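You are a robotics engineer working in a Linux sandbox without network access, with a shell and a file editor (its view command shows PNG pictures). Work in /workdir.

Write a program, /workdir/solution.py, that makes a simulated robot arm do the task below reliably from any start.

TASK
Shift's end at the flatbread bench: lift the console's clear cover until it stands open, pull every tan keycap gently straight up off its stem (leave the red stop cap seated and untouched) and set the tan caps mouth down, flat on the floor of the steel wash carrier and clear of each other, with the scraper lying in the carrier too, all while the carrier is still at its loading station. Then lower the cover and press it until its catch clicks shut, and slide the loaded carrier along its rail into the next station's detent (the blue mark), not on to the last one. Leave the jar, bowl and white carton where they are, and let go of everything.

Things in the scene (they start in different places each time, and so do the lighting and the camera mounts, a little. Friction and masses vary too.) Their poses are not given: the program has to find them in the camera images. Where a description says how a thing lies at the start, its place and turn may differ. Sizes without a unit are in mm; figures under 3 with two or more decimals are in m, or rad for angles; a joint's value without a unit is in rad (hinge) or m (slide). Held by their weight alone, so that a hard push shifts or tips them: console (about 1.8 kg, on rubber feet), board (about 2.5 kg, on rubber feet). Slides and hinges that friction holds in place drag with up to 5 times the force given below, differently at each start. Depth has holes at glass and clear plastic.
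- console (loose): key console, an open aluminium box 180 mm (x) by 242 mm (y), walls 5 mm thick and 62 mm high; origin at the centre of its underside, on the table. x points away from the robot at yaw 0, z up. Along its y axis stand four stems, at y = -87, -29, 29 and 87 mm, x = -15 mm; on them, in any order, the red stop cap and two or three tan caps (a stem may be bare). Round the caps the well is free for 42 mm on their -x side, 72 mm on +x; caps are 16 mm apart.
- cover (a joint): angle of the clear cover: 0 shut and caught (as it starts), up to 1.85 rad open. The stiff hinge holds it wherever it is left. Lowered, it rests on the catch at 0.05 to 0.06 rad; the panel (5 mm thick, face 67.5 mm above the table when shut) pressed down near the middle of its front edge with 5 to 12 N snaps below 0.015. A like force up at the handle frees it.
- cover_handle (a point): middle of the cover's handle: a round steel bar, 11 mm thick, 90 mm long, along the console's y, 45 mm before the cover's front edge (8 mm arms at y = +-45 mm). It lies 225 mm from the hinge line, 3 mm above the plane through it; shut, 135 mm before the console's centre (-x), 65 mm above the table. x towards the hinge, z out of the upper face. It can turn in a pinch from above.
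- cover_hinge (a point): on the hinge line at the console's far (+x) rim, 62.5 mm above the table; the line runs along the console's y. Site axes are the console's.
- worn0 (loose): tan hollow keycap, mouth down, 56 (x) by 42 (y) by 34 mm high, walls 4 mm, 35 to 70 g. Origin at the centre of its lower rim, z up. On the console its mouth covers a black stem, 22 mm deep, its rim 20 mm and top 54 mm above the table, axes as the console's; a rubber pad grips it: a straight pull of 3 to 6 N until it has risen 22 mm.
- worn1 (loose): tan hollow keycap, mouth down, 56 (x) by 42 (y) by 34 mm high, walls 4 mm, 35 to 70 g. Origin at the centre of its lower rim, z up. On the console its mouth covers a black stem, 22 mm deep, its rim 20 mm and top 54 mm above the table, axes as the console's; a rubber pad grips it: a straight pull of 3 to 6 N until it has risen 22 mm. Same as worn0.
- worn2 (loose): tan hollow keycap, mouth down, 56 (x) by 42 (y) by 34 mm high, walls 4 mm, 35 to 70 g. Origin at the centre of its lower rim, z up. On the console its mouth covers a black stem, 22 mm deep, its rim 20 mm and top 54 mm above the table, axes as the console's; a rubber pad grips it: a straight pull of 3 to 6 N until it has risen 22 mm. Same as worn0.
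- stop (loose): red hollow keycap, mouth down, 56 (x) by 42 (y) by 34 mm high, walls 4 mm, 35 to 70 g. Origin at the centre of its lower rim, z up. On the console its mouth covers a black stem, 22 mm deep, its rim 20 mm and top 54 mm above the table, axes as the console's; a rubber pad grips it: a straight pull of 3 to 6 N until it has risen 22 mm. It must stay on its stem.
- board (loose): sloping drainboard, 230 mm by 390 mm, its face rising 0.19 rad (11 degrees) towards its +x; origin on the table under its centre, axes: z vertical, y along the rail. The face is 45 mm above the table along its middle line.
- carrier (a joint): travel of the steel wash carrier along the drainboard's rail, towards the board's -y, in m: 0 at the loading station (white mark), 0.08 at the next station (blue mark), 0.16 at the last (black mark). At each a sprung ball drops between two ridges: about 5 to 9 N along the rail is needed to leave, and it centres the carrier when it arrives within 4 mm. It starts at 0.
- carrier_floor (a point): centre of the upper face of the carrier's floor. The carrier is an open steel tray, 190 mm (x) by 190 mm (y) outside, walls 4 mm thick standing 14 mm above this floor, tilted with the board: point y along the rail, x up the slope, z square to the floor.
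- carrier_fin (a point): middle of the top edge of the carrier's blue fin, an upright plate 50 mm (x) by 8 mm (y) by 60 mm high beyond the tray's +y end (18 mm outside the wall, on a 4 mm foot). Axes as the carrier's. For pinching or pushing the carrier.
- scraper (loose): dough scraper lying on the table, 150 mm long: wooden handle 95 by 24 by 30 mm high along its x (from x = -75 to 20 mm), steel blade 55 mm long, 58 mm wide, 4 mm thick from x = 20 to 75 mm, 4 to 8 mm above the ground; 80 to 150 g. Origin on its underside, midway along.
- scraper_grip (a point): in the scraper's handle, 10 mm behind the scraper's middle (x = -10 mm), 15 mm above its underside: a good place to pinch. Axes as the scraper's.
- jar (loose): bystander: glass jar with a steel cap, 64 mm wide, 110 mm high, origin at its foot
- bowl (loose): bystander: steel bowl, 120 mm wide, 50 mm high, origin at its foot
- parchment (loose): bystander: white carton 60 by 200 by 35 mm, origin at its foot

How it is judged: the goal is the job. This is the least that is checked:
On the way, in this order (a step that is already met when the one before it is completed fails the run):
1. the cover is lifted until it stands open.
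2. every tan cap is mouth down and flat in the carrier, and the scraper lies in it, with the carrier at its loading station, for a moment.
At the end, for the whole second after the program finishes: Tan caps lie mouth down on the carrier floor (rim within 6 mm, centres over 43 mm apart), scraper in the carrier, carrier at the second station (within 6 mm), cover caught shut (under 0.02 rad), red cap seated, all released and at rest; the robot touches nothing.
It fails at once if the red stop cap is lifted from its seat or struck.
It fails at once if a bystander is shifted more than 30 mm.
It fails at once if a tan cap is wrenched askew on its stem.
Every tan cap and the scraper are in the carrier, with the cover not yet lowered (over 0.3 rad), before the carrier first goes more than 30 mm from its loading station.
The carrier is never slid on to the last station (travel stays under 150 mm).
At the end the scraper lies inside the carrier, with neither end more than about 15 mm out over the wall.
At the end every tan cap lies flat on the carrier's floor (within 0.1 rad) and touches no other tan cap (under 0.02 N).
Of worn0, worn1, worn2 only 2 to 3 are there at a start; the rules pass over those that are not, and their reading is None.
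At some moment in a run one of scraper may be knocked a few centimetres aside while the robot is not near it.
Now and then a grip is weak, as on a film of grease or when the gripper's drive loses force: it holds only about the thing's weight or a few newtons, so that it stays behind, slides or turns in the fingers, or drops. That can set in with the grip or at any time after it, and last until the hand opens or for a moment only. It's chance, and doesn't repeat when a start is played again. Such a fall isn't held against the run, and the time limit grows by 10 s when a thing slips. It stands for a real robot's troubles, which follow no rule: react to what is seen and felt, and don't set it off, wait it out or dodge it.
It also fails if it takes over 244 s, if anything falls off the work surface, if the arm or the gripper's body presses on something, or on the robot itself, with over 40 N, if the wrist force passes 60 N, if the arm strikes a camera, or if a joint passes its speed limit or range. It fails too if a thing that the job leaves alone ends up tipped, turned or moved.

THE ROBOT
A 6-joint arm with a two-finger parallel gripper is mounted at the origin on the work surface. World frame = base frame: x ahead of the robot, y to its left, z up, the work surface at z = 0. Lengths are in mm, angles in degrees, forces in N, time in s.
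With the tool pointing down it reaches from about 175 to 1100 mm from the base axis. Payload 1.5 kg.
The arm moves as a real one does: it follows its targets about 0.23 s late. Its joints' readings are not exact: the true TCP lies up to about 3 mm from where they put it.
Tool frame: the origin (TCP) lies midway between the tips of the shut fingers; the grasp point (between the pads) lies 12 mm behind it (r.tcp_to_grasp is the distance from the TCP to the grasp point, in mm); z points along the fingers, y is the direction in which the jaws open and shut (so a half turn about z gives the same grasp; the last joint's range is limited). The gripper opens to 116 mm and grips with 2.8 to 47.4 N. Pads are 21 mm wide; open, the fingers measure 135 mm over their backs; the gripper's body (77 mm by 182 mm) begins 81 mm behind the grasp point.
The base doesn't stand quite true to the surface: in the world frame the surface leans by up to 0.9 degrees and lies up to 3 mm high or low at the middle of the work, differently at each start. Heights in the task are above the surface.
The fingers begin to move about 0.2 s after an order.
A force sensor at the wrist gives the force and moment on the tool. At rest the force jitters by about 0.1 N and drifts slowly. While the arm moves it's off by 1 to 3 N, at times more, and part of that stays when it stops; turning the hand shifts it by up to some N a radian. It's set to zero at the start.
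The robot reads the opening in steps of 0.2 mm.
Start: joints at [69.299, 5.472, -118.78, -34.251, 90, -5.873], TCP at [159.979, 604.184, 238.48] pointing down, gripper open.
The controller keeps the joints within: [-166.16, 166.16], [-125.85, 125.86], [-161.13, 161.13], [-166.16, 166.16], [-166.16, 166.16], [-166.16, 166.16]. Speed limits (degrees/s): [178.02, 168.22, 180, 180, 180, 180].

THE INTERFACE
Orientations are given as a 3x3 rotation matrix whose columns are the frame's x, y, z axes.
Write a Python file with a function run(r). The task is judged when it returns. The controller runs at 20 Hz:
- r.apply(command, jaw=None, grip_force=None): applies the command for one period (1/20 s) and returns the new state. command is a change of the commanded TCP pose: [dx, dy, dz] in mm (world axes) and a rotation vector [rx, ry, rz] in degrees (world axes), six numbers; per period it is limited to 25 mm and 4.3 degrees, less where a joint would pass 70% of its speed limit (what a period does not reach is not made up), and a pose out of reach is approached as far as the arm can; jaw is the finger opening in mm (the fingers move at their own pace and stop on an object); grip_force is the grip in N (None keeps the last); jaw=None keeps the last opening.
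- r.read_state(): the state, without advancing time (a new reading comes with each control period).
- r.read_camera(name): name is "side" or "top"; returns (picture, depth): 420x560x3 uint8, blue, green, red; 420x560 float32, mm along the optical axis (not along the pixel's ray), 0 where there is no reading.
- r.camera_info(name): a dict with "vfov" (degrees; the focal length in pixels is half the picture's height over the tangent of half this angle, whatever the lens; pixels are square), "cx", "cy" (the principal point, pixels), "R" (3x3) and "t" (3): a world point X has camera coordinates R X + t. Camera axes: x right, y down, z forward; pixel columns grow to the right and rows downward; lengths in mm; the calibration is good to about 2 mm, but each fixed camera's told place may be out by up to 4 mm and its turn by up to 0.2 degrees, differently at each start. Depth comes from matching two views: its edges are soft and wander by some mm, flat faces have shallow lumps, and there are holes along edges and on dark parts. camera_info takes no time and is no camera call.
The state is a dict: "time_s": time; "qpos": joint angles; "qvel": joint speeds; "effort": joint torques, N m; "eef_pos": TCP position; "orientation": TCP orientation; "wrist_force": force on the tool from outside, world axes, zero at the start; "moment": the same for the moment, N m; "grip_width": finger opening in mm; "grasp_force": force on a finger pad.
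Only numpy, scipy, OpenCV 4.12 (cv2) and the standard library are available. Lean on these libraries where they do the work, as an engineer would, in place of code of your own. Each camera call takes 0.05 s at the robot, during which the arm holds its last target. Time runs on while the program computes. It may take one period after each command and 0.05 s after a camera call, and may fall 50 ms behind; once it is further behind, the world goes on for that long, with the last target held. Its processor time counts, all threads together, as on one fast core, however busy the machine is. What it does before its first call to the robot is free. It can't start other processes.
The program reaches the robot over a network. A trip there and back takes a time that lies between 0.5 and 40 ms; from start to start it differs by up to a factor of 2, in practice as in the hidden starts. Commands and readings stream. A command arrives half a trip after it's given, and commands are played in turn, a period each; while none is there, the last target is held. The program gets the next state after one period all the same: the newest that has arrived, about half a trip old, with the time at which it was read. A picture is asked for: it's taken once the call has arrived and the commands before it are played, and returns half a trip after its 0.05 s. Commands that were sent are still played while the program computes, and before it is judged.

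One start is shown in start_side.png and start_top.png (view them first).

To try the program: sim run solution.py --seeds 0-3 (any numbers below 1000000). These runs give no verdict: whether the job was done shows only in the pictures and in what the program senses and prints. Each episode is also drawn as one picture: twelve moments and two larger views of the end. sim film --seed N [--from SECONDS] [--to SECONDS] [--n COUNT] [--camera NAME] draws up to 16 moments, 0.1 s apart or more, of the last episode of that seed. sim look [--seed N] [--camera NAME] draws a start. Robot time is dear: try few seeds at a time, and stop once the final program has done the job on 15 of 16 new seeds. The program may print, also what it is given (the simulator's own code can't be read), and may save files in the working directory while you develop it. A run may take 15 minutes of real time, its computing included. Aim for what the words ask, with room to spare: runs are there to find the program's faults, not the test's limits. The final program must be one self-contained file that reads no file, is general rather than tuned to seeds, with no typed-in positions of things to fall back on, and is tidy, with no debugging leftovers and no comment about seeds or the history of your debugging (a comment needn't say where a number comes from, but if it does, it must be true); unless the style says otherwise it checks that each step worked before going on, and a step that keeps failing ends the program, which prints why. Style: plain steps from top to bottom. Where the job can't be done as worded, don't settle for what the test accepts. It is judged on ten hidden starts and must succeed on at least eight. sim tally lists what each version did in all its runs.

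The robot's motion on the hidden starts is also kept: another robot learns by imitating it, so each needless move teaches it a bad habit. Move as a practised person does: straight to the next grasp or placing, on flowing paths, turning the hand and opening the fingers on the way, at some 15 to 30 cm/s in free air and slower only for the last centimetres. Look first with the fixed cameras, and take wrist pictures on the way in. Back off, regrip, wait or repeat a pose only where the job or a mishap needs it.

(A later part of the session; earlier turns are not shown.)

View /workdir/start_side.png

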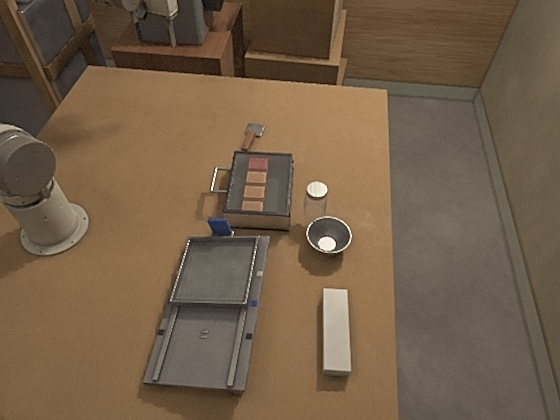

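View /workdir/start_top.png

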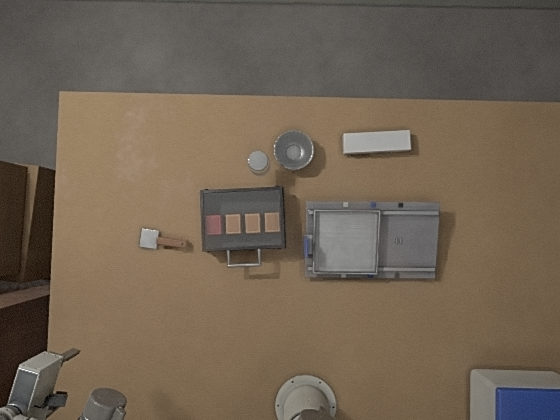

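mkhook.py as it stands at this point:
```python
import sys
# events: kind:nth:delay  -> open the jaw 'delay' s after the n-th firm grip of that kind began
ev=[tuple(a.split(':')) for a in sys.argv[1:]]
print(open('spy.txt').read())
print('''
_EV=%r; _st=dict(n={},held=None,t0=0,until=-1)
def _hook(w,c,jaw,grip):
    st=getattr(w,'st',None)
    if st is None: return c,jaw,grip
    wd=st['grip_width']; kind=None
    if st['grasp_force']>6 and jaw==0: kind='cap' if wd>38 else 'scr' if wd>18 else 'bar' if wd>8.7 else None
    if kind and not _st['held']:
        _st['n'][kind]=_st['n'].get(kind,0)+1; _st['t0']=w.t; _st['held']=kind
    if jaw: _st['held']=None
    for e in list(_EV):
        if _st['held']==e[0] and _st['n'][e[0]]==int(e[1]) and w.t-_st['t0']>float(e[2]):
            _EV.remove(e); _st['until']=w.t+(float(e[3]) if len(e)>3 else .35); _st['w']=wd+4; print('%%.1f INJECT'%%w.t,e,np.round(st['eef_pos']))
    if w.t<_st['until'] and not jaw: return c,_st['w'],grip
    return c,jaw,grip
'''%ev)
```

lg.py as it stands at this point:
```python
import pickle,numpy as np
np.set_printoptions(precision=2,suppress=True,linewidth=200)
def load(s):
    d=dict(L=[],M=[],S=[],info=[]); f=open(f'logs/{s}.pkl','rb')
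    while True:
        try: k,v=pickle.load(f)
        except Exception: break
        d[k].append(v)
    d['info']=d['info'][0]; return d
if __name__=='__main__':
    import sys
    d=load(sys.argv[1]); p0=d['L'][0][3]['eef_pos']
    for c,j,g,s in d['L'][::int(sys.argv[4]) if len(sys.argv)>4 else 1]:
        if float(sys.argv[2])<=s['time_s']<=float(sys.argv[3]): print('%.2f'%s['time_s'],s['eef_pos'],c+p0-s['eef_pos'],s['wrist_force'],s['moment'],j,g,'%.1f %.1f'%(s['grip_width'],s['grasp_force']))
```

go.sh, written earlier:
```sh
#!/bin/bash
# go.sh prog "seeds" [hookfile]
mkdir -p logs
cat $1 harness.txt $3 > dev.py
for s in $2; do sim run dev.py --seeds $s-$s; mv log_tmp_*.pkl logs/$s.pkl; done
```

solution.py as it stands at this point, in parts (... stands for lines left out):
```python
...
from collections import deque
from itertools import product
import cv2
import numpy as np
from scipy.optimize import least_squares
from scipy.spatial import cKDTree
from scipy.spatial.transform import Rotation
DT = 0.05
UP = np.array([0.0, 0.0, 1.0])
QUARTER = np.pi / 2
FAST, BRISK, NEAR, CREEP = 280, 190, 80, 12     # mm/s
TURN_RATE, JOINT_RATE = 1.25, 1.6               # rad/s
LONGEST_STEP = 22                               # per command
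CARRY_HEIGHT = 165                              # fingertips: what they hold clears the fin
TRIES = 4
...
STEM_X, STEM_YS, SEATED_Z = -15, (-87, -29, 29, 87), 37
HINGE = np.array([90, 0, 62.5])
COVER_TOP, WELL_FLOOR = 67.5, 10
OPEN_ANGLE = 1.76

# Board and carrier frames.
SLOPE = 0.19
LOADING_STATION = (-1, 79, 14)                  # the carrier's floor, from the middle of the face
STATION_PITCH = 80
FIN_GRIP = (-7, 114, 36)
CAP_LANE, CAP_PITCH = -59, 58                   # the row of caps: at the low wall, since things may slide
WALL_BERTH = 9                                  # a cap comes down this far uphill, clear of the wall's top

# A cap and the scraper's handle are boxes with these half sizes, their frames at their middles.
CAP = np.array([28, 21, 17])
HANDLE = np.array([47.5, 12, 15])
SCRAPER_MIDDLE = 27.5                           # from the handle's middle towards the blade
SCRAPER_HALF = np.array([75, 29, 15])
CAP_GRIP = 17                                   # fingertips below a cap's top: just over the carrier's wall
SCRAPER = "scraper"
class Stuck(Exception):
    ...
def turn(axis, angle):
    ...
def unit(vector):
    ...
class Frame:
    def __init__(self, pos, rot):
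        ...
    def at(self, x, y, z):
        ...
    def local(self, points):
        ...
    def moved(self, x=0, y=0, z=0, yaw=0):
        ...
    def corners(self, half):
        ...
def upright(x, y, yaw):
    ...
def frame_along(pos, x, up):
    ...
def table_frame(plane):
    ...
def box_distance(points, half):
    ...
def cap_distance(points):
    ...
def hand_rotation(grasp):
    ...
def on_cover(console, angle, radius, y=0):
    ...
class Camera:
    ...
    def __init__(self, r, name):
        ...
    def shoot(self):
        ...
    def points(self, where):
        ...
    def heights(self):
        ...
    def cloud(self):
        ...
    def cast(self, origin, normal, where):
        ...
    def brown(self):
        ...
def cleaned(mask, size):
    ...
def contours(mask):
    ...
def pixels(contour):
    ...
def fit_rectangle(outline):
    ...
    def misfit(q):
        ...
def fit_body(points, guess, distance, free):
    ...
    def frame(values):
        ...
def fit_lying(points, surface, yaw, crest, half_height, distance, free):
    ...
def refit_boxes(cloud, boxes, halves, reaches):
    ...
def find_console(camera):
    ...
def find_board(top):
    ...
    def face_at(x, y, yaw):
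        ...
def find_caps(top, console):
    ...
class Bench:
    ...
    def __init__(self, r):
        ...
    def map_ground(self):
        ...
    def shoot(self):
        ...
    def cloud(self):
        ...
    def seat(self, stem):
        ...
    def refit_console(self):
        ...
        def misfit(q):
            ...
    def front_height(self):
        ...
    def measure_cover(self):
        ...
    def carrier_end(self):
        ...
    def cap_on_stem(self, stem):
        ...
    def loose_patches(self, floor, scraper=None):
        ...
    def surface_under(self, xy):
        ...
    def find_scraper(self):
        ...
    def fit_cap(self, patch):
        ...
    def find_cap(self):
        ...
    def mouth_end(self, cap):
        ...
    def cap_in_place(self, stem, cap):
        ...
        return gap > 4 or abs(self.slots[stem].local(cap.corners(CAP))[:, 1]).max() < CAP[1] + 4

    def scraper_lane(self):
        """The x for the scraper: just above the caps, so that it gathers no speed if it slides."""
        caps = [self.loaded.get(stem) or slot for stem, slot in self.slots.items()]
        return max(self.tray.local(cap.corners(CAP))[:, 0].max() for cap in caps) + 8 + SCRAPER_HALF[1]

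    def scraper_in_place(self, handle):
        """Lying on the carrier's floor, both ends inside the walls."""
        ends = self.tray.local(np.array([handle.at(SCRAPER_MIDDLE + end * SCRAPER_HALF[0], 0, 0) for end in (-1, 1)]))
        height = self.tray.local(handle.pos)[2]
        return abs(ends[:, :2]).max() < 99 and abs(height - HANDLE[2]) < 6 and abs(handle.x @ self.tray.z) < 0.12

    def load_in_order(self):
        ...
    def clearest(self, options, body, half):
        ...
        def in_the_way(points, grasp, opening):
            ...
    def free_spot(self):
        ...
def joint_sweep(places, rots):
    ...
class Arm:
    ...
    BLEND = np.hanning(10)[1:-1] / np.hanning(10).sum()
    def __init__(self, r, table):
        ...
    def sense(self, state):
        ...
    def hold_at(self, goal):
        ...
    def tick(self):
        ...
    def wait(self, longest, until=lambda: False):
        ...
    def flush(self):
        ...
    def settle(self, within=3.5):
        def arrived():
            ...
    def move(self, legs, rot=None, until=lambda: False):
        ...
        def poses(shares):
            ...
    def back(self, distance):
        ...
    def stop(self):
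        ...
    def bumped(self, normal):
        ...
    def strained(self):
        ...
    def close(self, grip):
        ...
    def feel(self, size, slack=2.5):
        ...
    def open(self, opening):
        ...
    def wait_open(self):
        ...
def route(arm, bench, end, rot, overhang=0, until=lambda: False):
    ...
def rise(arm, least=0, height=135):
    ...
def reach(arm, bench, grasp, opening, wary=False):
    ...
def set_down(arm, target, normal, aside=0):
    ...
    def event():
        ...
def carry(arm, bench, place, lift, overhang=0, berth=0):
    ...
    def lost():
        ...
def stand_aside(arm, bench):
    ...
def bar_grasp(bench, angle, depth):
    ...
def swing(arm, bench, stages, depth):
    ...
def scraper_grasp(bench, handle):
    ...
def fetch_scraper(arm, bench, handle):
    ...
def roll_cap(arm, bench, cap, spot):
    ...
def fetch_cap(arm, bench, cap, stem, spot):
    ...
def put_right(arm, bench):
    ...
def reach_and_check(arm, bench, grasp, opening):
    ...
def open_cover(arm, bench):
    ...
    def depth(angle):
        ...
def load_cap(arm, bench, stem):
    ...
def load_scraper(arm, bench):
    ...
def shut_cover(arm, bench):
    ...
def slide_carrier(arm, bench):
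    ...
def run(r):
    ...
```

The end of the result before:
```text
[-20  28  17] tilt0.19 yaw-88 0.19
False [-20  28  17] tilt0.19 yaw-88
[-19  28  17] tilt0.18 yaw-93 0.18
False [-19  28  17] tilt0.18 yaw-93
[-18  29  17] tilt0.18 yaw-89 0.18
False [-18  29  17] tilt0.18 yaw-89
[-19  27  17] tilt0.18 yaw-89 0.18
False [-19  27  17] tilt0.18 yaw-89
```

```bash
cd /workdir && sed -i 's/abs(handle.x @ self.tray.z) < 0.12/abs(handle.x @ self.tray.z) < 0.24/; s/"""Lying on the carrier.s floor, both ends inside the walls."""/"""Lying on the carrier'"'"'s floor, flat or on its side, with both ends inside the walls."""/' solution.py && grep -n -A5 "def scraper_in_place" solution.py && python3 mkhook.py cap:2:1.7 scr:1:2.3 > h2.txt && ./go.sh solution.py "205" h2.txt | uniq | cut -c1-200
```

```text
489:    def scraper_in_place(self, handle):
490-        """Lying on the carrier's floor, flat or on its side, with both ends inside the walls."""
491-        ends = self.tray.local(np.array([handle.at(SCRAPER_MIDDLE + end * SCRAPER_HALF[0], 0, 0) for end in (-1, 1)]))
492-        height = self.tray.local(handle.pos)[2]
493-        return abs(ends[:, :2]).max() < 99 and abs(height - HANDLE[2]) < 6 and abs(handle.x @ self.tray.z) < 0.24
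494-
seed 205: ran (88.93 s, 0.31 s of it while the program computed)
  peaks (forces smoothed over 0.04 s; joint_speed as a share of its limit): {'wrist_N': 27.03, 'joint_speed': 0.4}
  printed:
    0.0 find_scraper (array([ 12., 234.,  15.]), array([-0.92, -0.39,  0.  ]))
    8.2 measure_cover 1.751
    22.1 INJECT ('cap', '2', '1.7') [459. 174. 168.]
    A cap did not arrive as it should: looking for it.
    22.9 cap_on_stem None
    24.9 cap_on_stem None
    25.1 load_in_order ['[-63 -59  17] tilt0.00 yaw5', None]
    25.1 find_scraper (array([ 16., 235.,  15.]), array([-0.9 , -0.44,  0.  ]))
    25.1 find_cap (array([428.,  57.,  17.]), array([0., 0., 1.]), array([0.68, 0.73, 0.  ]))
    43.5 find_scraper (array([ 65., 287.,  15.]), array([-0.98, -0.22,  0.  ]))
    45.8 find_scraper (array([ 65., 288.,  15.]), array([-0.97, -0.26,  0.  ]))
    50.6 INJECT ('scr', '1', '2.3') [434. 300. 170.]
    The scraper or a cap is not where it should be: putting it right.
    53.2 find_scraper (array([-32., -91.,  73.]), array([-0.6 ,  0.8 , -0.05]))
    53.2 load_in_order ['[-63 -60  17] tilt0.00 yaw1', '[-64   0  17] tilt0.00 yaw0', '[-65  57  18] tilt0.00 yaw0', None]
    53.2 find_scraper (array([-32., -91.,  73.]), array([-0.6 ,  0.8 , -0.05]))
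    61.8 find_scraper (array([-32., -92.,  73.]), array([-0.64,  0.77, -0.08]))
    61.8 load_in_order ['[-63 -59  18] tilt0.00 yaw3', '[-64   0  17] tilt0.00 yaw-2', '[-64  57  17] tilt0.00 yaw-2', None]
    61.8 find_scraper (array([-32., -92.,  73.]), array([-0.64,  0.77, -0.08]))
    80.9 measure_cover 0.009
    80.9 carrier_end -18.7
    83.6 load_in_order ['[-63 -58  18] tilt0.00 yaw5', '[-61   1  17] tilt0.00 yaw-5', '[-64  58  17] tilt0.00 yaw-0', '[  4 -29  13] tilt0.00 yaw90']
    87.5 carrier_end -97.8
    Done.
seed 205 drawn, picture: /workdir/pics/film_66_205.png
1 run
```

View /workdir/pics/film_66_205.png

```bash
cd /workdir && python3 lg.py 205 56 60.5 3
```

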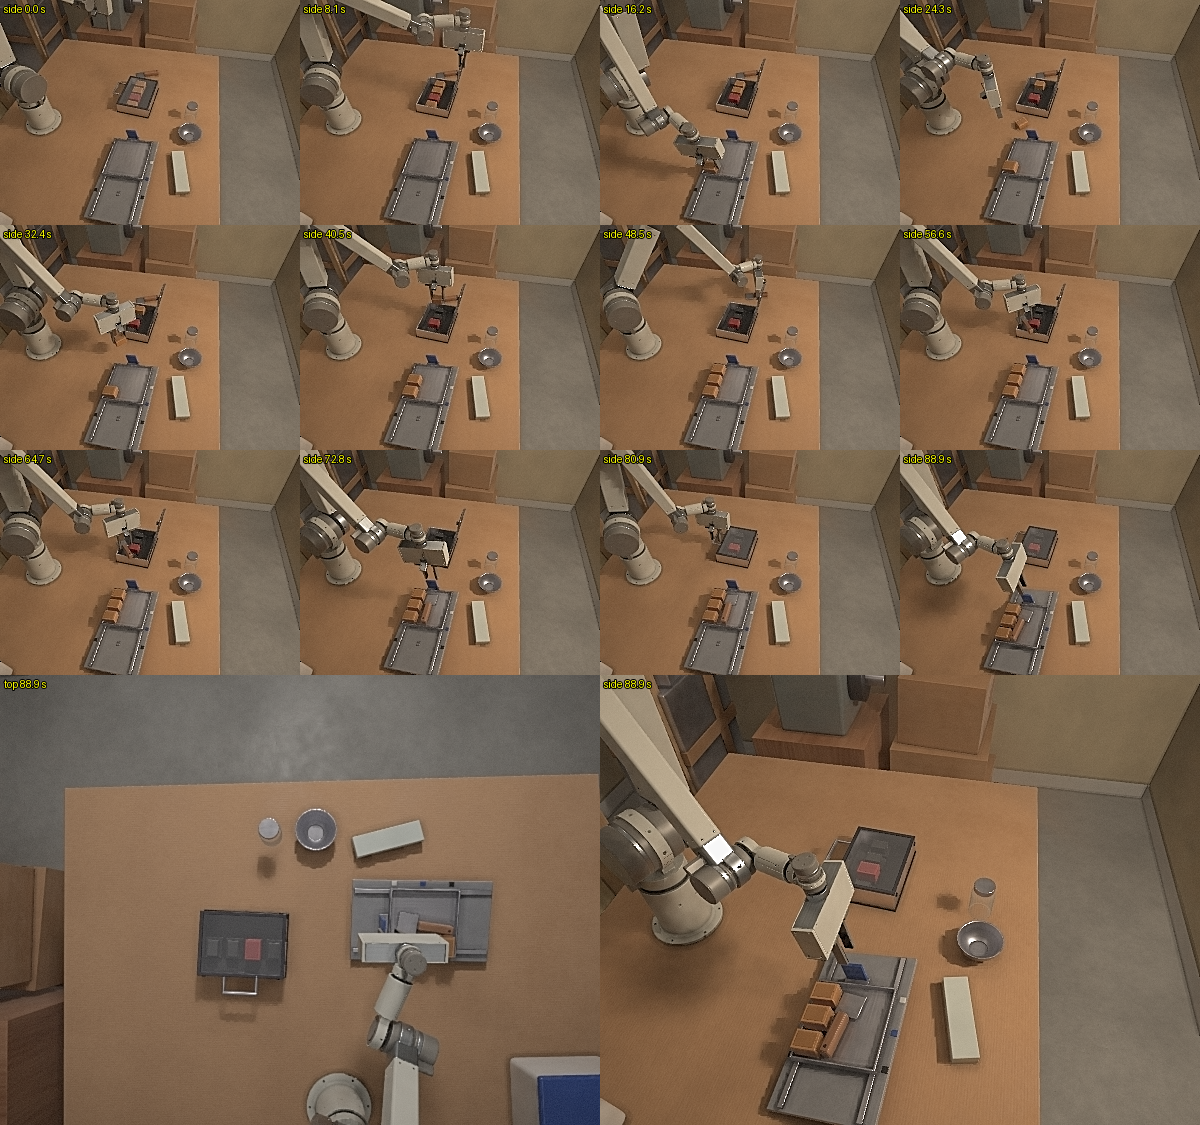

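```text
56.00 [420.25 188.38  99.51] [ 0.77  0.1  -3.85] [0.16 0.27 0.23] [0.03 0.03 0.  ] 54 18 54.1 0.0
56.15 [420.87 188.84  97.84] [ 0.22 -0.43 -3.98] [ 0.27  0.36 -0.21] [0.02 0.04 0.  ] 54 18 54.1 0.0
56.30 [421.32 189.02  96.13] [-0.17 -0.68 -4.06] [ 0.11 -0.1   0.53] [0.02 0.04 0.01] 54 18 54.1 0.0
56.45 [421.67 189.11  94.42] [-0.45 -0.84 -4.14] [-0.09 -0.18  0.12] [0.02 0.03 0.  ] 54 18 54.1 0.0
56.60 [422.06 189.21  92.82] [-0.77 -1.   -4.32] [-0.2   0.2   0.14] [0.02 0.04 0.  ] 54 18 54.1 0.0
56.75 [422.43 189.31  91.22] [-1.08 -1.17 -4.51] [ 0.5  -0.09  0.26] [0.02 0.03 0.  ] 54 18 54.1 0.0
56.90 [422.75 189.4   89.59] [-1.32 -1.33 -4.68] [ 0.17 -0.29  0.46] [0.02 0.04 0.01] 54 18 54.1 0.0
57.05 [423.04 189.51  87.96] [-1.55 -1.52 -4.84] [0.07 0.32 0.55] [ 0.02  0.04 -0.  ] 54 18 54.1 0.0
57.20 [423.36 189.62  86.34] [-1.79 -1.69 -5.01] [0.36 0.27 0.46] [0.01 0.04 0.01] 54 18 54.1 0.0
57.35 [422.95 189.48  84.26] [-1.32 -1.62 -4.71] [ 0.46 -0.14  0.73] [0.02 0.03 0.01] 54 18 54.1 0.0
57.50 [421.84 189.15  81.75] [-0.14 -1.36 -4.  ] [0.26 0.25 0.4 ] [0.01 0.04 0.01] 54 18 54.1 0.0
57.65 [421.65 189.08  79.82] [ 0.11 -1.36 -3.86] [0.5  0.01 0.46] [0.01 0.03 0.  ] 54 18 54.1 0.0
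57.80 [421.63 189.09  77.99] [ 0.2  -1.44 -3.82] [-0.3   0.15  0.31] [ 0.02  0.05 -0.01] 54 18 54.1 0.0
57.95 [421.67 188.86  76.14] [ 0.24 -1.28 -3.76] [-0.1  -0.42  0.85] [ 0.02  0.04 -0.  ] 54 18 54.1 0.0
58.10 [422.01 188.28  74.39] [-0.04 -0.76 -3.79] [-0.    0.23  0.57] [ 0.01  0.04 -0.  ] 54 18 54.1 0.0
58.25 [422.11 188.02  72.58] [-0.07 -0.58 -3.77] [0.46 0.13 0.31] [0.02 0.03 0.01] 54 18 54.1 0.0
58.40 [422.19 187.94  70.78] [-0.08 -0.57 -3.75] [-0.07  0.06  0.22] [0.02 0.04 0.01] 54 18 54.1 0.0
58.55 [422.28 187.86  69.02] [-0.12 -0.54 -3.25] [-0.34  0.04  0.35] [ 0.02  0.04 -0.01] 54 18 54.1 0.0
58.70 [422.26 187.79  67.41] [-0.09 -0.47 -1.89] [-0.03  0.07  0.45] [ 0.01  0.04 -0.  ] 0 18 54.1 0.0
58.85 [422.29 187.74  66.6 ] [-0.13 -0.42 -1.08] [ 0.24  0.05 -0.1 ] [0.02 0.03 0.  ] 0 18 48.6 0.0
59.00 [422.32 187.75  66.41] [-0.16 -0.43 -0.9 ] [-0.27  0.05  0.1 ] [ 0.02  0.06 -0.  ] 0 18 30.1 0.0
59.15 [422.32 187.76  66.38] [-0.16 -0.44 -0.86] [ 0.36 -0.    0.59] [0.02 0.02 0.  ] 0 18 24.1 17.8
59.30 [422.27 187.77  66.32] [-0.16 -0.4   0.55] [ 0.1  -0.19  0.38] [ 0.01  0.03 -0.  ] 0 18 23.9 2.1
59.45 [422.3  187.76  66.33] [-0.72  0.16 14.69] [0.3  0.08 0.63] [0.02 0.02 0.  ] 0 18 23.9 2.0
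59.60 [420.58 187.21  70.89] [-0.03  1.75 37.06] [ 0.23  1.03 -1.52] [0.04 0.02 0.02] 0 18 23.9 2.0
59.75 [417.99 186.4   88.65] [ 1.66  1.7  46.84] [ 0.1   0.68 -0.77] [0.05 0.02 0.01] 0 18 22.7 0.0
59.90 [415.9  185.73 112.78] [  3.48 -15.25  42.55] [ 0.04 -0.01  0.99] [ 0.02  0.02 -0.01] 0 18 1.2 0.0
60.05 [416.76 179.23 137.76] [ -5.24 -29.74  24.77] [0.21 1.18 0.2 ] [0.05 0.06 0.01] 0 18 0.4 0.0
60.20 [418.53 163.02 157.45] [-23.82 -21.45   6.16] [0.82 0.88 0.67] [ 0.   -0.02  0.01] 0 18 0.4 0.0
60.35 [406.55 148.9  163.09] [-26.87 -12.7    5.59] [ 0.33 -0.41 -0.38] [ 0.    0.04 -0.  ] 0 18 0.4 0.0
60.50 [390.62 140.61 166.12] [-20.37  -7.79  16.92] [-0.46 -0.64 -0.19] [0.   0.05 0.01] 0 18 0.4 0.0
```

```bash
cd /workdir && python3 -m pyflakes solution.py 2>/dev/null; diff v_prev.py solution.py; sed -n '/^def load_cap/,$p' solution.py
```

```text
36c36,37
< CAP_LANE, CAP_PITCH = -41, 58                   # the row of caps: a finger's room from the low wall
---
> CAP_LANE, CAP_PITCH = -59, 58                   # the row of caps: at the low wall, since things may slide
> WALL_BERTH = 9                                  # a cap comes down this far uphill, clear of the wall's top
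43c44
< GRIP_DEPTH = 22                                 # of the fingertips below a thing's top
---
> CAP_GRIP = 17                                   # fingertips below a cap's top: just over the carrier's wall
219,228c220,233
< def refit_box(cloud, box, half):
<     """The frame of a box that lies flat about where it is expected; None if its top does not show."""
<     for margin in (10, 7):
<         points = cloud[box_distance(box.local(cloud), half) < margin]
<         if len(points) < 60:
<             return None
<         sample = points[::1 + len(points) // 400]
<         box, _ = fit_body(sample, box, lambda p: box_distance(p, half), (1, 1, 1, 0, 0, 1))
<     on_top = (abs(box.local(points) - [0, 0, half[2]]) < [0.55 * half[0], 0.55 * half[1], 5]).all(1)
<     return box if on_top.sum() >= 20 else None
---
> def refit_boxes(cloud, boxes, halves, reaches):
>     """Follow boxes that lie flat about where they are expected. Each point counts for the box nearest to it,
>     if within that box's shrinking reach. Returns their frames, with None for a box whose top does not show."""
>     boxes = list(boxes)
>     for margins in np.linspace(reaches, 5, 6):
>         distances = np.array([box_distance(box.local(cloud), half) for box, half in zip(boxes, halves)])
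>         shares = [cloud[(own == distances.min(0)) & (own < margin)] for own, margin in zip(distances, margins)]
>         for n, (points, half) in enumerate(zip(shares, halves)):
>             if len(points) >= 60:
>                 boxes[n], _ = fit_body(points[::1 + len(points) // 200], boxes[n],
>                                        lambda p: box_distance(p, half), (1, 1, 1, 0, 0, 1))
>     on_top = [(abs(box.local(points) - [0, 0, half[2]]) < [0.55 * half[0], 0.55 * half[1], 5]).all(1).sum()
>               for box, points, half in zip(boxes, shares, halves)]
>     return [box if count >= 20 else None for box, count in zip(boxes, on_top)]
297c302,303
<         self.loaded = {}                                # by stem or SCRAPER: its frame, None while astray
---
>         self.places = dict(self.slots)                  # by stem or SCRAPER: where it is meant to lie
>         self.loaded = {}                                # likewise: where it does lie, None while astray
358c364
<         strip = (abs(points - [0, -80, 10]) < [70, 105, 25]).all(1)
---
>         strip = (abs(points - [50, -80, 10]) < [35, 105, 25]).all(1)       # uphill of the caps and the hand
368c374,375
<         cap = len(above) > 30 and refit_box(cloud[z > 8], seat.moved(z=np.median(above) - CAP[2]), CAP)
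---
>         near = cloud[(abs(x) < CAP[0] + 10) & (abs(y) < CAP[1] + 8) & (z > 8) & (z < CAP[2] + 35)]
>         cap = len(above) > 30 and refit_boxes(near, [seat.moved(z=np.median(above) - CAP[2])], [CAP], [9])[0]
470c477
<         if abs(corners[:, :2]).max() > 96 or corners[:, 0].max() > 6:
---
>         if abs(corners[:, :2]).max() > 96 or corners[:, 0].max() > -15:
478c485
<         """The x for the scraper: just above the caps, since things may slide down the carrier's floor."""
---
>         """The x for the scraper: just above the caps, so that it gathers no speed if it slides."""
480c487
<         return max(self.tray.local(cap.corners(CAP))[:, 0].max() for cap in caps) + 10 + SCRAPER_HALF[1]
---
>         return max(self.tray.local(cap.corners(CAP))[:, 0].max() for cap in caps) + 8 + SCRAPER_HALF[1]
483c490
<         """Lying on the carrier's floor, both ends inside the walls."""
---
>         """Lying on the carrier's floor, flat or on its side, with both ends inside the walls."""
486c493
<         return abs(ends[:, :2]).max() < 94 and abs(height - HANDLE[2]) < 6 and abs(handle.x @ self.tray.z) < 0.12
---
>         return abs(ends[:, :2]).max() < 99 and abs(height - HANDLE[2]) < 6 and abs(handle.x @ self.tray.z) < 0.24
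491,499c498,510
<         cloud = cloud[(abs(self.tray.local(cloud) - [0, 0, 40]) < [110, 110, 22]).all(1)]
<         for name, box in self.loaded.items():
<             self.loaded[name] = box and refit_box(cloud, box, HANDLE if name == SCRAPER else CAP)
<         for name, box in self.loaded.items():
<             if name == SCRAPER:
<                 box = box or self.find_scraper()
<                 self.loaded[name] = box if box and self.scraper_in_place(box) else None
<             elif box and not self.cap_in_place(name, box):
<                 self.loaded[name] = None
---
>         cloud = cloud[(abs(self.tray.local(cloud) - [0, 0, 34]) < [100, 97, 14]).all(1)]
>         names = [name for name in self.loaded if name in self.places]
>         expected = [self.loaded[name] or self.places[name] for name in names]
>         halves, reaches = zip(*((HANDLE, 25) if name == SCRAPER else (CAP, 9) for name in names))
>         self.loaded.update(zip(names, refit_boxes(cloud, expected, halves, reaches)))
>         strayed = {stem: abs(slot.local(cap.pos)[1])
>                    for stem, slot in self.slots.items() if (cap := self.loaded.get(stem))}
>         for stem in sorted(strayed, key=strayed.get, reverse=True):
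>             if not self.cap_in_place(stem, self.loaded[stem]):
>                 self.loaded[stem] = None
>         if SCRAPER in self.loaded:
>             handle = self.loaded[SCRAPER] or self.find_scraper()
>             self.loaded[SCRAPER] = handle if handle and self.scraper_in_place(handle) else None
720,721c731,733
< def set_down(arm, target, normal):
<     """Lower what is held until it touches, and let go. False if it dropped or stopped well short."""
---
> def set_down(arm, target, normal, aside=0):
>     """Lower what is held until it touches, and let go; it comes down offset by aside until the last
>     centimetre. False if it dropped or stopped well short."""
727c739
<     early = arm.move([(target + 32 * normal, BRISK), (target + 6 * normal, NEAR)], until=event)
---
>     early = arm.move([(target + aside + 32 * normal, BRISK), (target + aside + 9 * normal, NEAR)], until=event)
730c742
<         arm.move([(target - 16 * normal, CREEP)], until=event)
---
>         arm.move([(target + 4 * normal, 2.5 * CREEP), (target - 16 * normal, CREEP)], until=event)
742c754
< def carry(arm, bench, place, lift, overhang=0):
---
> def carry(arm, bench, place, lift, overhang=0, berth=0):
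749c761
<     if route(arm, bench, place.at(0, 0, 75), hand_rotation(place), overhang, lost):
---
>     if route(arm, bench, place.at(berth, 0, 75), hand_rotation(place), overhang, lost):
751c763
<     return set_down(arm, place.pos, place.z)
---
>     return set_down(arm, place.pos, place.z, berth * place.x)
792c804
<                for x, depth, opening in product((17.5, -5, -30), (GRIP_DEPTH - 1, 13), (54, 42, 34))]
---
>                for x, depth, opening in product((17.5, -5, -30), (21, 13), (54, 42, 34))]
812a825
>     bench.places[SCRAPER] = place
842c855
<     for across, depth, room in product((0, 1), (GRIP_DEPTH, 14), (24, 14, 8)):
---
>     for across, depth, room in product((0, 1), (CAP_GRIP, 12), (24, 14, 8)):
858c871
<         if carry(arm, bench, slot.moved(z=tips), 70):
---
>         if carry(arm, bench, slot.moved(z=tips), 70, berth=WALL_BERTH):
886,887c899,900
<     astray = ["the scraper" if name == SCRAPER else "a tan cap" for name, box in bench.loaded.items() if not box]
<     raise Stuck(" and ".join(astray) + " could not be brought into the carrier")
---
>     astray = {"the scraper" if name == SCRAPER else "a tan cap" for name, box in bench.loaded.items() if not box}
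>     raise Stuck(" and ".join(sorted(astray)) + " could not be put right in the carrier")
936c949
<         reach_and_check(arm, bench, bench.seat(stem).moved(z=CAP[2] - GRIP_DEPTH + risen), 80)
---
>         reach_and_check(arm, bench, bench.seat(stem).moved(z=CAP[2] - CAP_GRIP + risen), 80)
940c953
<             if carry(arm, bench, slot.moved(z=CAP[2] - GRIP_DEPTH), 32):
---
>             if carry(arm, bench, slot.moved(z=CAP[2] - CAP_GRIP), 32, berth=WALL_BERTH):
1003c1016,1017
<         if arm.feel(8, slack=8):
---
>         pushed = arm.feel(8, slack=8)
>         if pushed:
1007a1022
>                 pushed = False
1015c1030
<         if abs(travel - STATION_PITCH) < 7:
---
>         if abs(travel - STATION_PITCH) < (10 if pushed else 3):     # the arm measures finer than the camera
1017a1033,1034
>         if abs(travel) < 8:                     # still in its first detent
>             travel = 0
def load_cap(arm, bench, stem):
    slot, risen = bench.slots[stem], 0
    for _ in range(TRIES):
        rise(arm)
        reach_and_check(arm, bench, bench.seat(stem).moved(z=CAP[2] - CAP_GRIP + risen), 80)
        if arm.feel(2 * CAP[0]):
            arm.grip = 14
            arm.move([(arm.back(26), 40)])
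            if carry(arm, bench, slot.moved(z=CAP[2] - CAP_GRIP), 32, berth=WALL_BERTH):
                bench.seated.remove(stem)
                bench.loaded[stem] = slot
                return
        print("A cap did not arrive as it should: looking for it.")
        arm.open(max(arm.jaw, arm.width + 13))
        arm.wait_open()
        rise(arm)
        arm.settle(15)
        bench.shoot()
        risen = bench.cap_on_stem(stem)
        if risen is None:
            stand_aside(arm, bench)
            risen = bench.cap_on_stem(stem)
        if risen is None:
            bench.seated.remove(stem)
            bench.loaded[stem] = slot
            put_right(arm, bench)
            return
    raise Stuck("a tan cap would not come off its stem")


def load_scraper(arm, bench):
    bench.top.shoot()
    handle = bench.find_scraper()
    rise(arm)
    if handle:
        # A last look on the way in, before the arm hides it, shows whether it has been knocked aside.
        grasp, arm.jaw, _ = scraper_grasp(bench, handle)
        route(arm, bench, grasp.at(0, 0, 55), hand_rotation(grasp),
              until=lambda: np.linalg.norm((arm.goal.pos - grasp.pos)[:2]) < 130)
        bench.top.shoot()
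        if fetch_scraper(arm, bench, bench.find_scraper() or handle):
            return
    print("The scraper or a cap is not where it should be: putting it right.")
    bench.loaded[SCRAPER] = None
    put_right(arm, bench)


def shut_cover(arm, bench):
    for _ in range(TRIES):
        rise(arm, 36)
        reach_and_check(arm, bench, bar_grasp(bench, bench.cover, 15), 40)
        free = arm.force
        pressed = (swing(arm, bench, [(0.7, 13, 12), (0.05, 0, 12)], lambda angle: 15)
                   and arm.move([(arm.back(-26), 10)], until=lambda: (arm.force - free)[2] > 14))
        arm.stop()
        arm.open(40)
        arm.wait_open()
        bench.shoot()
        bench.measure_cover()
        if bench.cover < (0.028 if pressed else 0.012):
            return
        print(f"The cover stayed at {bench.cover:.2f} rad: taking the handle again.")
    raise Stuck("the cover would not catch")


def slide_carrier(arm, bench):
    """The fin is held loosely, so that the rail guides the carrier and the detent can centre it."""
    travel, loading_end = 0, bench.carrier_end()
    for _ in range(TRIES):
        rise(arm, 36)
        reach_and_check(arm, bench, bench.tray.moved(0, -travel).moved(*FIN_GRIP, QUARTER), 40)
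        pushed = arm.feel(8, slack=8)
        if pushed:
            arm.jaw, arm.grip = 9, 20
            push = STATION_PITCH - travel
            if arm.move([(arm.goal.pos - (push + np.sign(push)) * bench.tray.y, 70)], until=arm.strained):
                arm.stop()
                pushed = False
            arm.settle(2.5)
        arm.open(34)
        arm.wait_open()
        arm.move([(arm.back(60), BRISK)])
        arm.settle(5)
        bench.top.shoot()
        travel = loading_end - bench.carrier_end()
        if abs(travel - STATION_PITCH) < (10 if pushed else 3):     # the arm measures finer than the camera
            return
        print(f"The carrier stopped after {travel:.0f} mm: taking the fin again.")
        if abs(travel) < 8:                     # still in its first detent
            travel = 0
        bench.loaded.clear()
    raise Stuck("the carrier would not stay at the next station")


def run(r):
    try:
        bench = Bench(r)
        arm = Arm(r, bench.table)
        open_cover(arm, bench)
        for stem in bench.tan:
            load_cap(arm, bench, stem)
        load_scraper(arm, bench)
        shut_cover(arm, bench)
        slide_carrier(arm, bench)
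        print("Done.")
    except Stuck as why:
        print(f"Stopped: {why}.")
```

```bash
cd /workdir && python3 - <<'E'
s=open('solution.py').read()
def rep(a,b):
    global s
    assert s.count(a)==1,a
    s=s.replace(a,b)
rep("if abs(corners[:, :2]).max() > 96 or","if abs(corners[:, :2]).max() > 101 or")
rep(s[s.index("        pushed = arm.feel(8"):s.index("        bench.loaded.clear()")],'''        if arm.feel(FIN_THICKNESS, slack=8):
            arm.jaw, arm.grip = FIN_THICKNESS + 1, 20
            start, push = arm.goal.pos, STATION_PITCH - travel
            if arm.move([(start - (push + np.sign(push)) * bench.tray.y, 70)], until=arm.strained):
                arm.stop()
            arm.settle(2.5)
            travel += (start - arm.tcp) @ bench.tray.y - np.sign(push) * (arm.width - FIN_THICKNESS) / 2
        arm.open(max(34, arm.width + 13))
        arm.wait_open()
        arm.move([(arm.back(60), BRISK)])
        arm.settle(5)
        bench.top.shoot()
        seen = loading_end - bench.carrier_end()
        if abs(seen - travel) > 10:             # the hand measures finer, so the camera only cross-checks it
            travel = seen
        if abs(travel - STATION_PITCH) < 4.5:
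            return
        print(f"The carrier stopped after {travel:.0f} mm: taking the fin again.")
''')
rep("FIN_GRIP = (-7, 114, 36)","FIN_GRIP, FIN_THICKNESS = (-7, 114, 36), 8")
open('solution.py','w').write(s)
E
awk 'length>120' solution.py; python3 - <<'E'
import os; os.chdir('/workdir')
from lg import *
for sd in (101,103,104,200,205,208,5,6,7,11):
    L=load(sd)['L']; p0=L[0][3]['eef_pos']; I=[i for i,l in enumerate(L) if l[1]==9]
    if not I: continue
    a,b=I[0],I[-1]; end=L[b+3][0]+p0; 
    print(sd,'short of goal %.1f'%np.linalg.norm((end-L[b][3]['eef_pos'])[:2]),'w',L[b][3]['grip_width'])
E
sim run solution.py --seeds 300-303
```

```text
101 short of goal 2.2 w 9.045000000000002
103 short of goal 1.6 w 9.045000000000002
104 short of goal 2.1 w 9.045000000000002
200 short of goal 2.1 w 9.045000000000002
205 short of goal 2.1 w 9.045000000000002
208 short of goal 2.0 w 9.045000000000002
6 short of goal 2.2 w 9.045000000000002
7 short of goal 2.2 w 9.045000000000002
11 short of goal 1.9 w 9.045000000000002
seed 300: ran (52.05 s, 0.13 s of it while the program computed)
  peaks (forces smoothed over 0.04 s; joint_speed as a share of its limit): {'wrist_N': 27.77, 'joint_speed': 0.32}
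  printed:
    Done.
seed 301: ran (54.12 s, 0.14 s of it while the program computed)
  peaks (forces smoothed over 0.04 s; joint_speed as a share of its limit): {'wrist_N': 29.19, 'joint_speed': 0.24}
  printed:
    Done.
seed 302: ran (56.44 s, 0.14 s of it while the program computed)
  peaks (forces smoothed over 0.04 s; joint_speed as a share of its limit): {'wrist_N': 27.28, 'joint_speed': 0.34}
  printed:
    Done.
seed 303: ran (50.67 s, 0.14 s of it while the program computed)
  peaks (forces smoothed over 0.04 s; joint_speed as a share of its limit): {'wrist_N': 29.12, 'joint_speed': 0.32}
  printed:
    Done.
seed 300 drawn, picture: /workdir/pics/film_70_300.png
seed 301 drawn, picture: /workdir/pics/film_70_301.png
seed 302 drawn, picture: /workdir/pics/film_70_302.png
seed 303 drawn, picture: /workdir/pics/film_70_303.png
4 run
```

```bash
cd /workdir && cat > ends.py <<'E'
import sys,glob,cv2,numpy as np,os
rows=[]
for sd in sys.argv[1:]:
    f=cv2.imread(max(glob.glob(f'pics/film_*_{sd}.png'),key=os.path.getmtime))
    top=cv2.resize(f[780:1020,150:530],None,fx=1.9,fy=1.9,interpolation=cv2.INTER_CUBIC); side=cv2.resize(f[805:1125,730:1040],None,fx=1.425*1.0,fy=1.425,interpolation=cv2.INTER_CUBIC)
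    z=cv2.resize(f[930:1125,750:970],(515,456),interpolation=cv2.INTER_CUBIC)
    im=np.hstack([top,side,z]); cv2.putText(im,sd,(5,30),0,1,(0,255,255),2); rows.append(im)
cv2.imwrite('pics/ends.png',np.vstack(rows))
E
python3 ends.py 300 301 302 303
```

View /workdir/pics/ends.png

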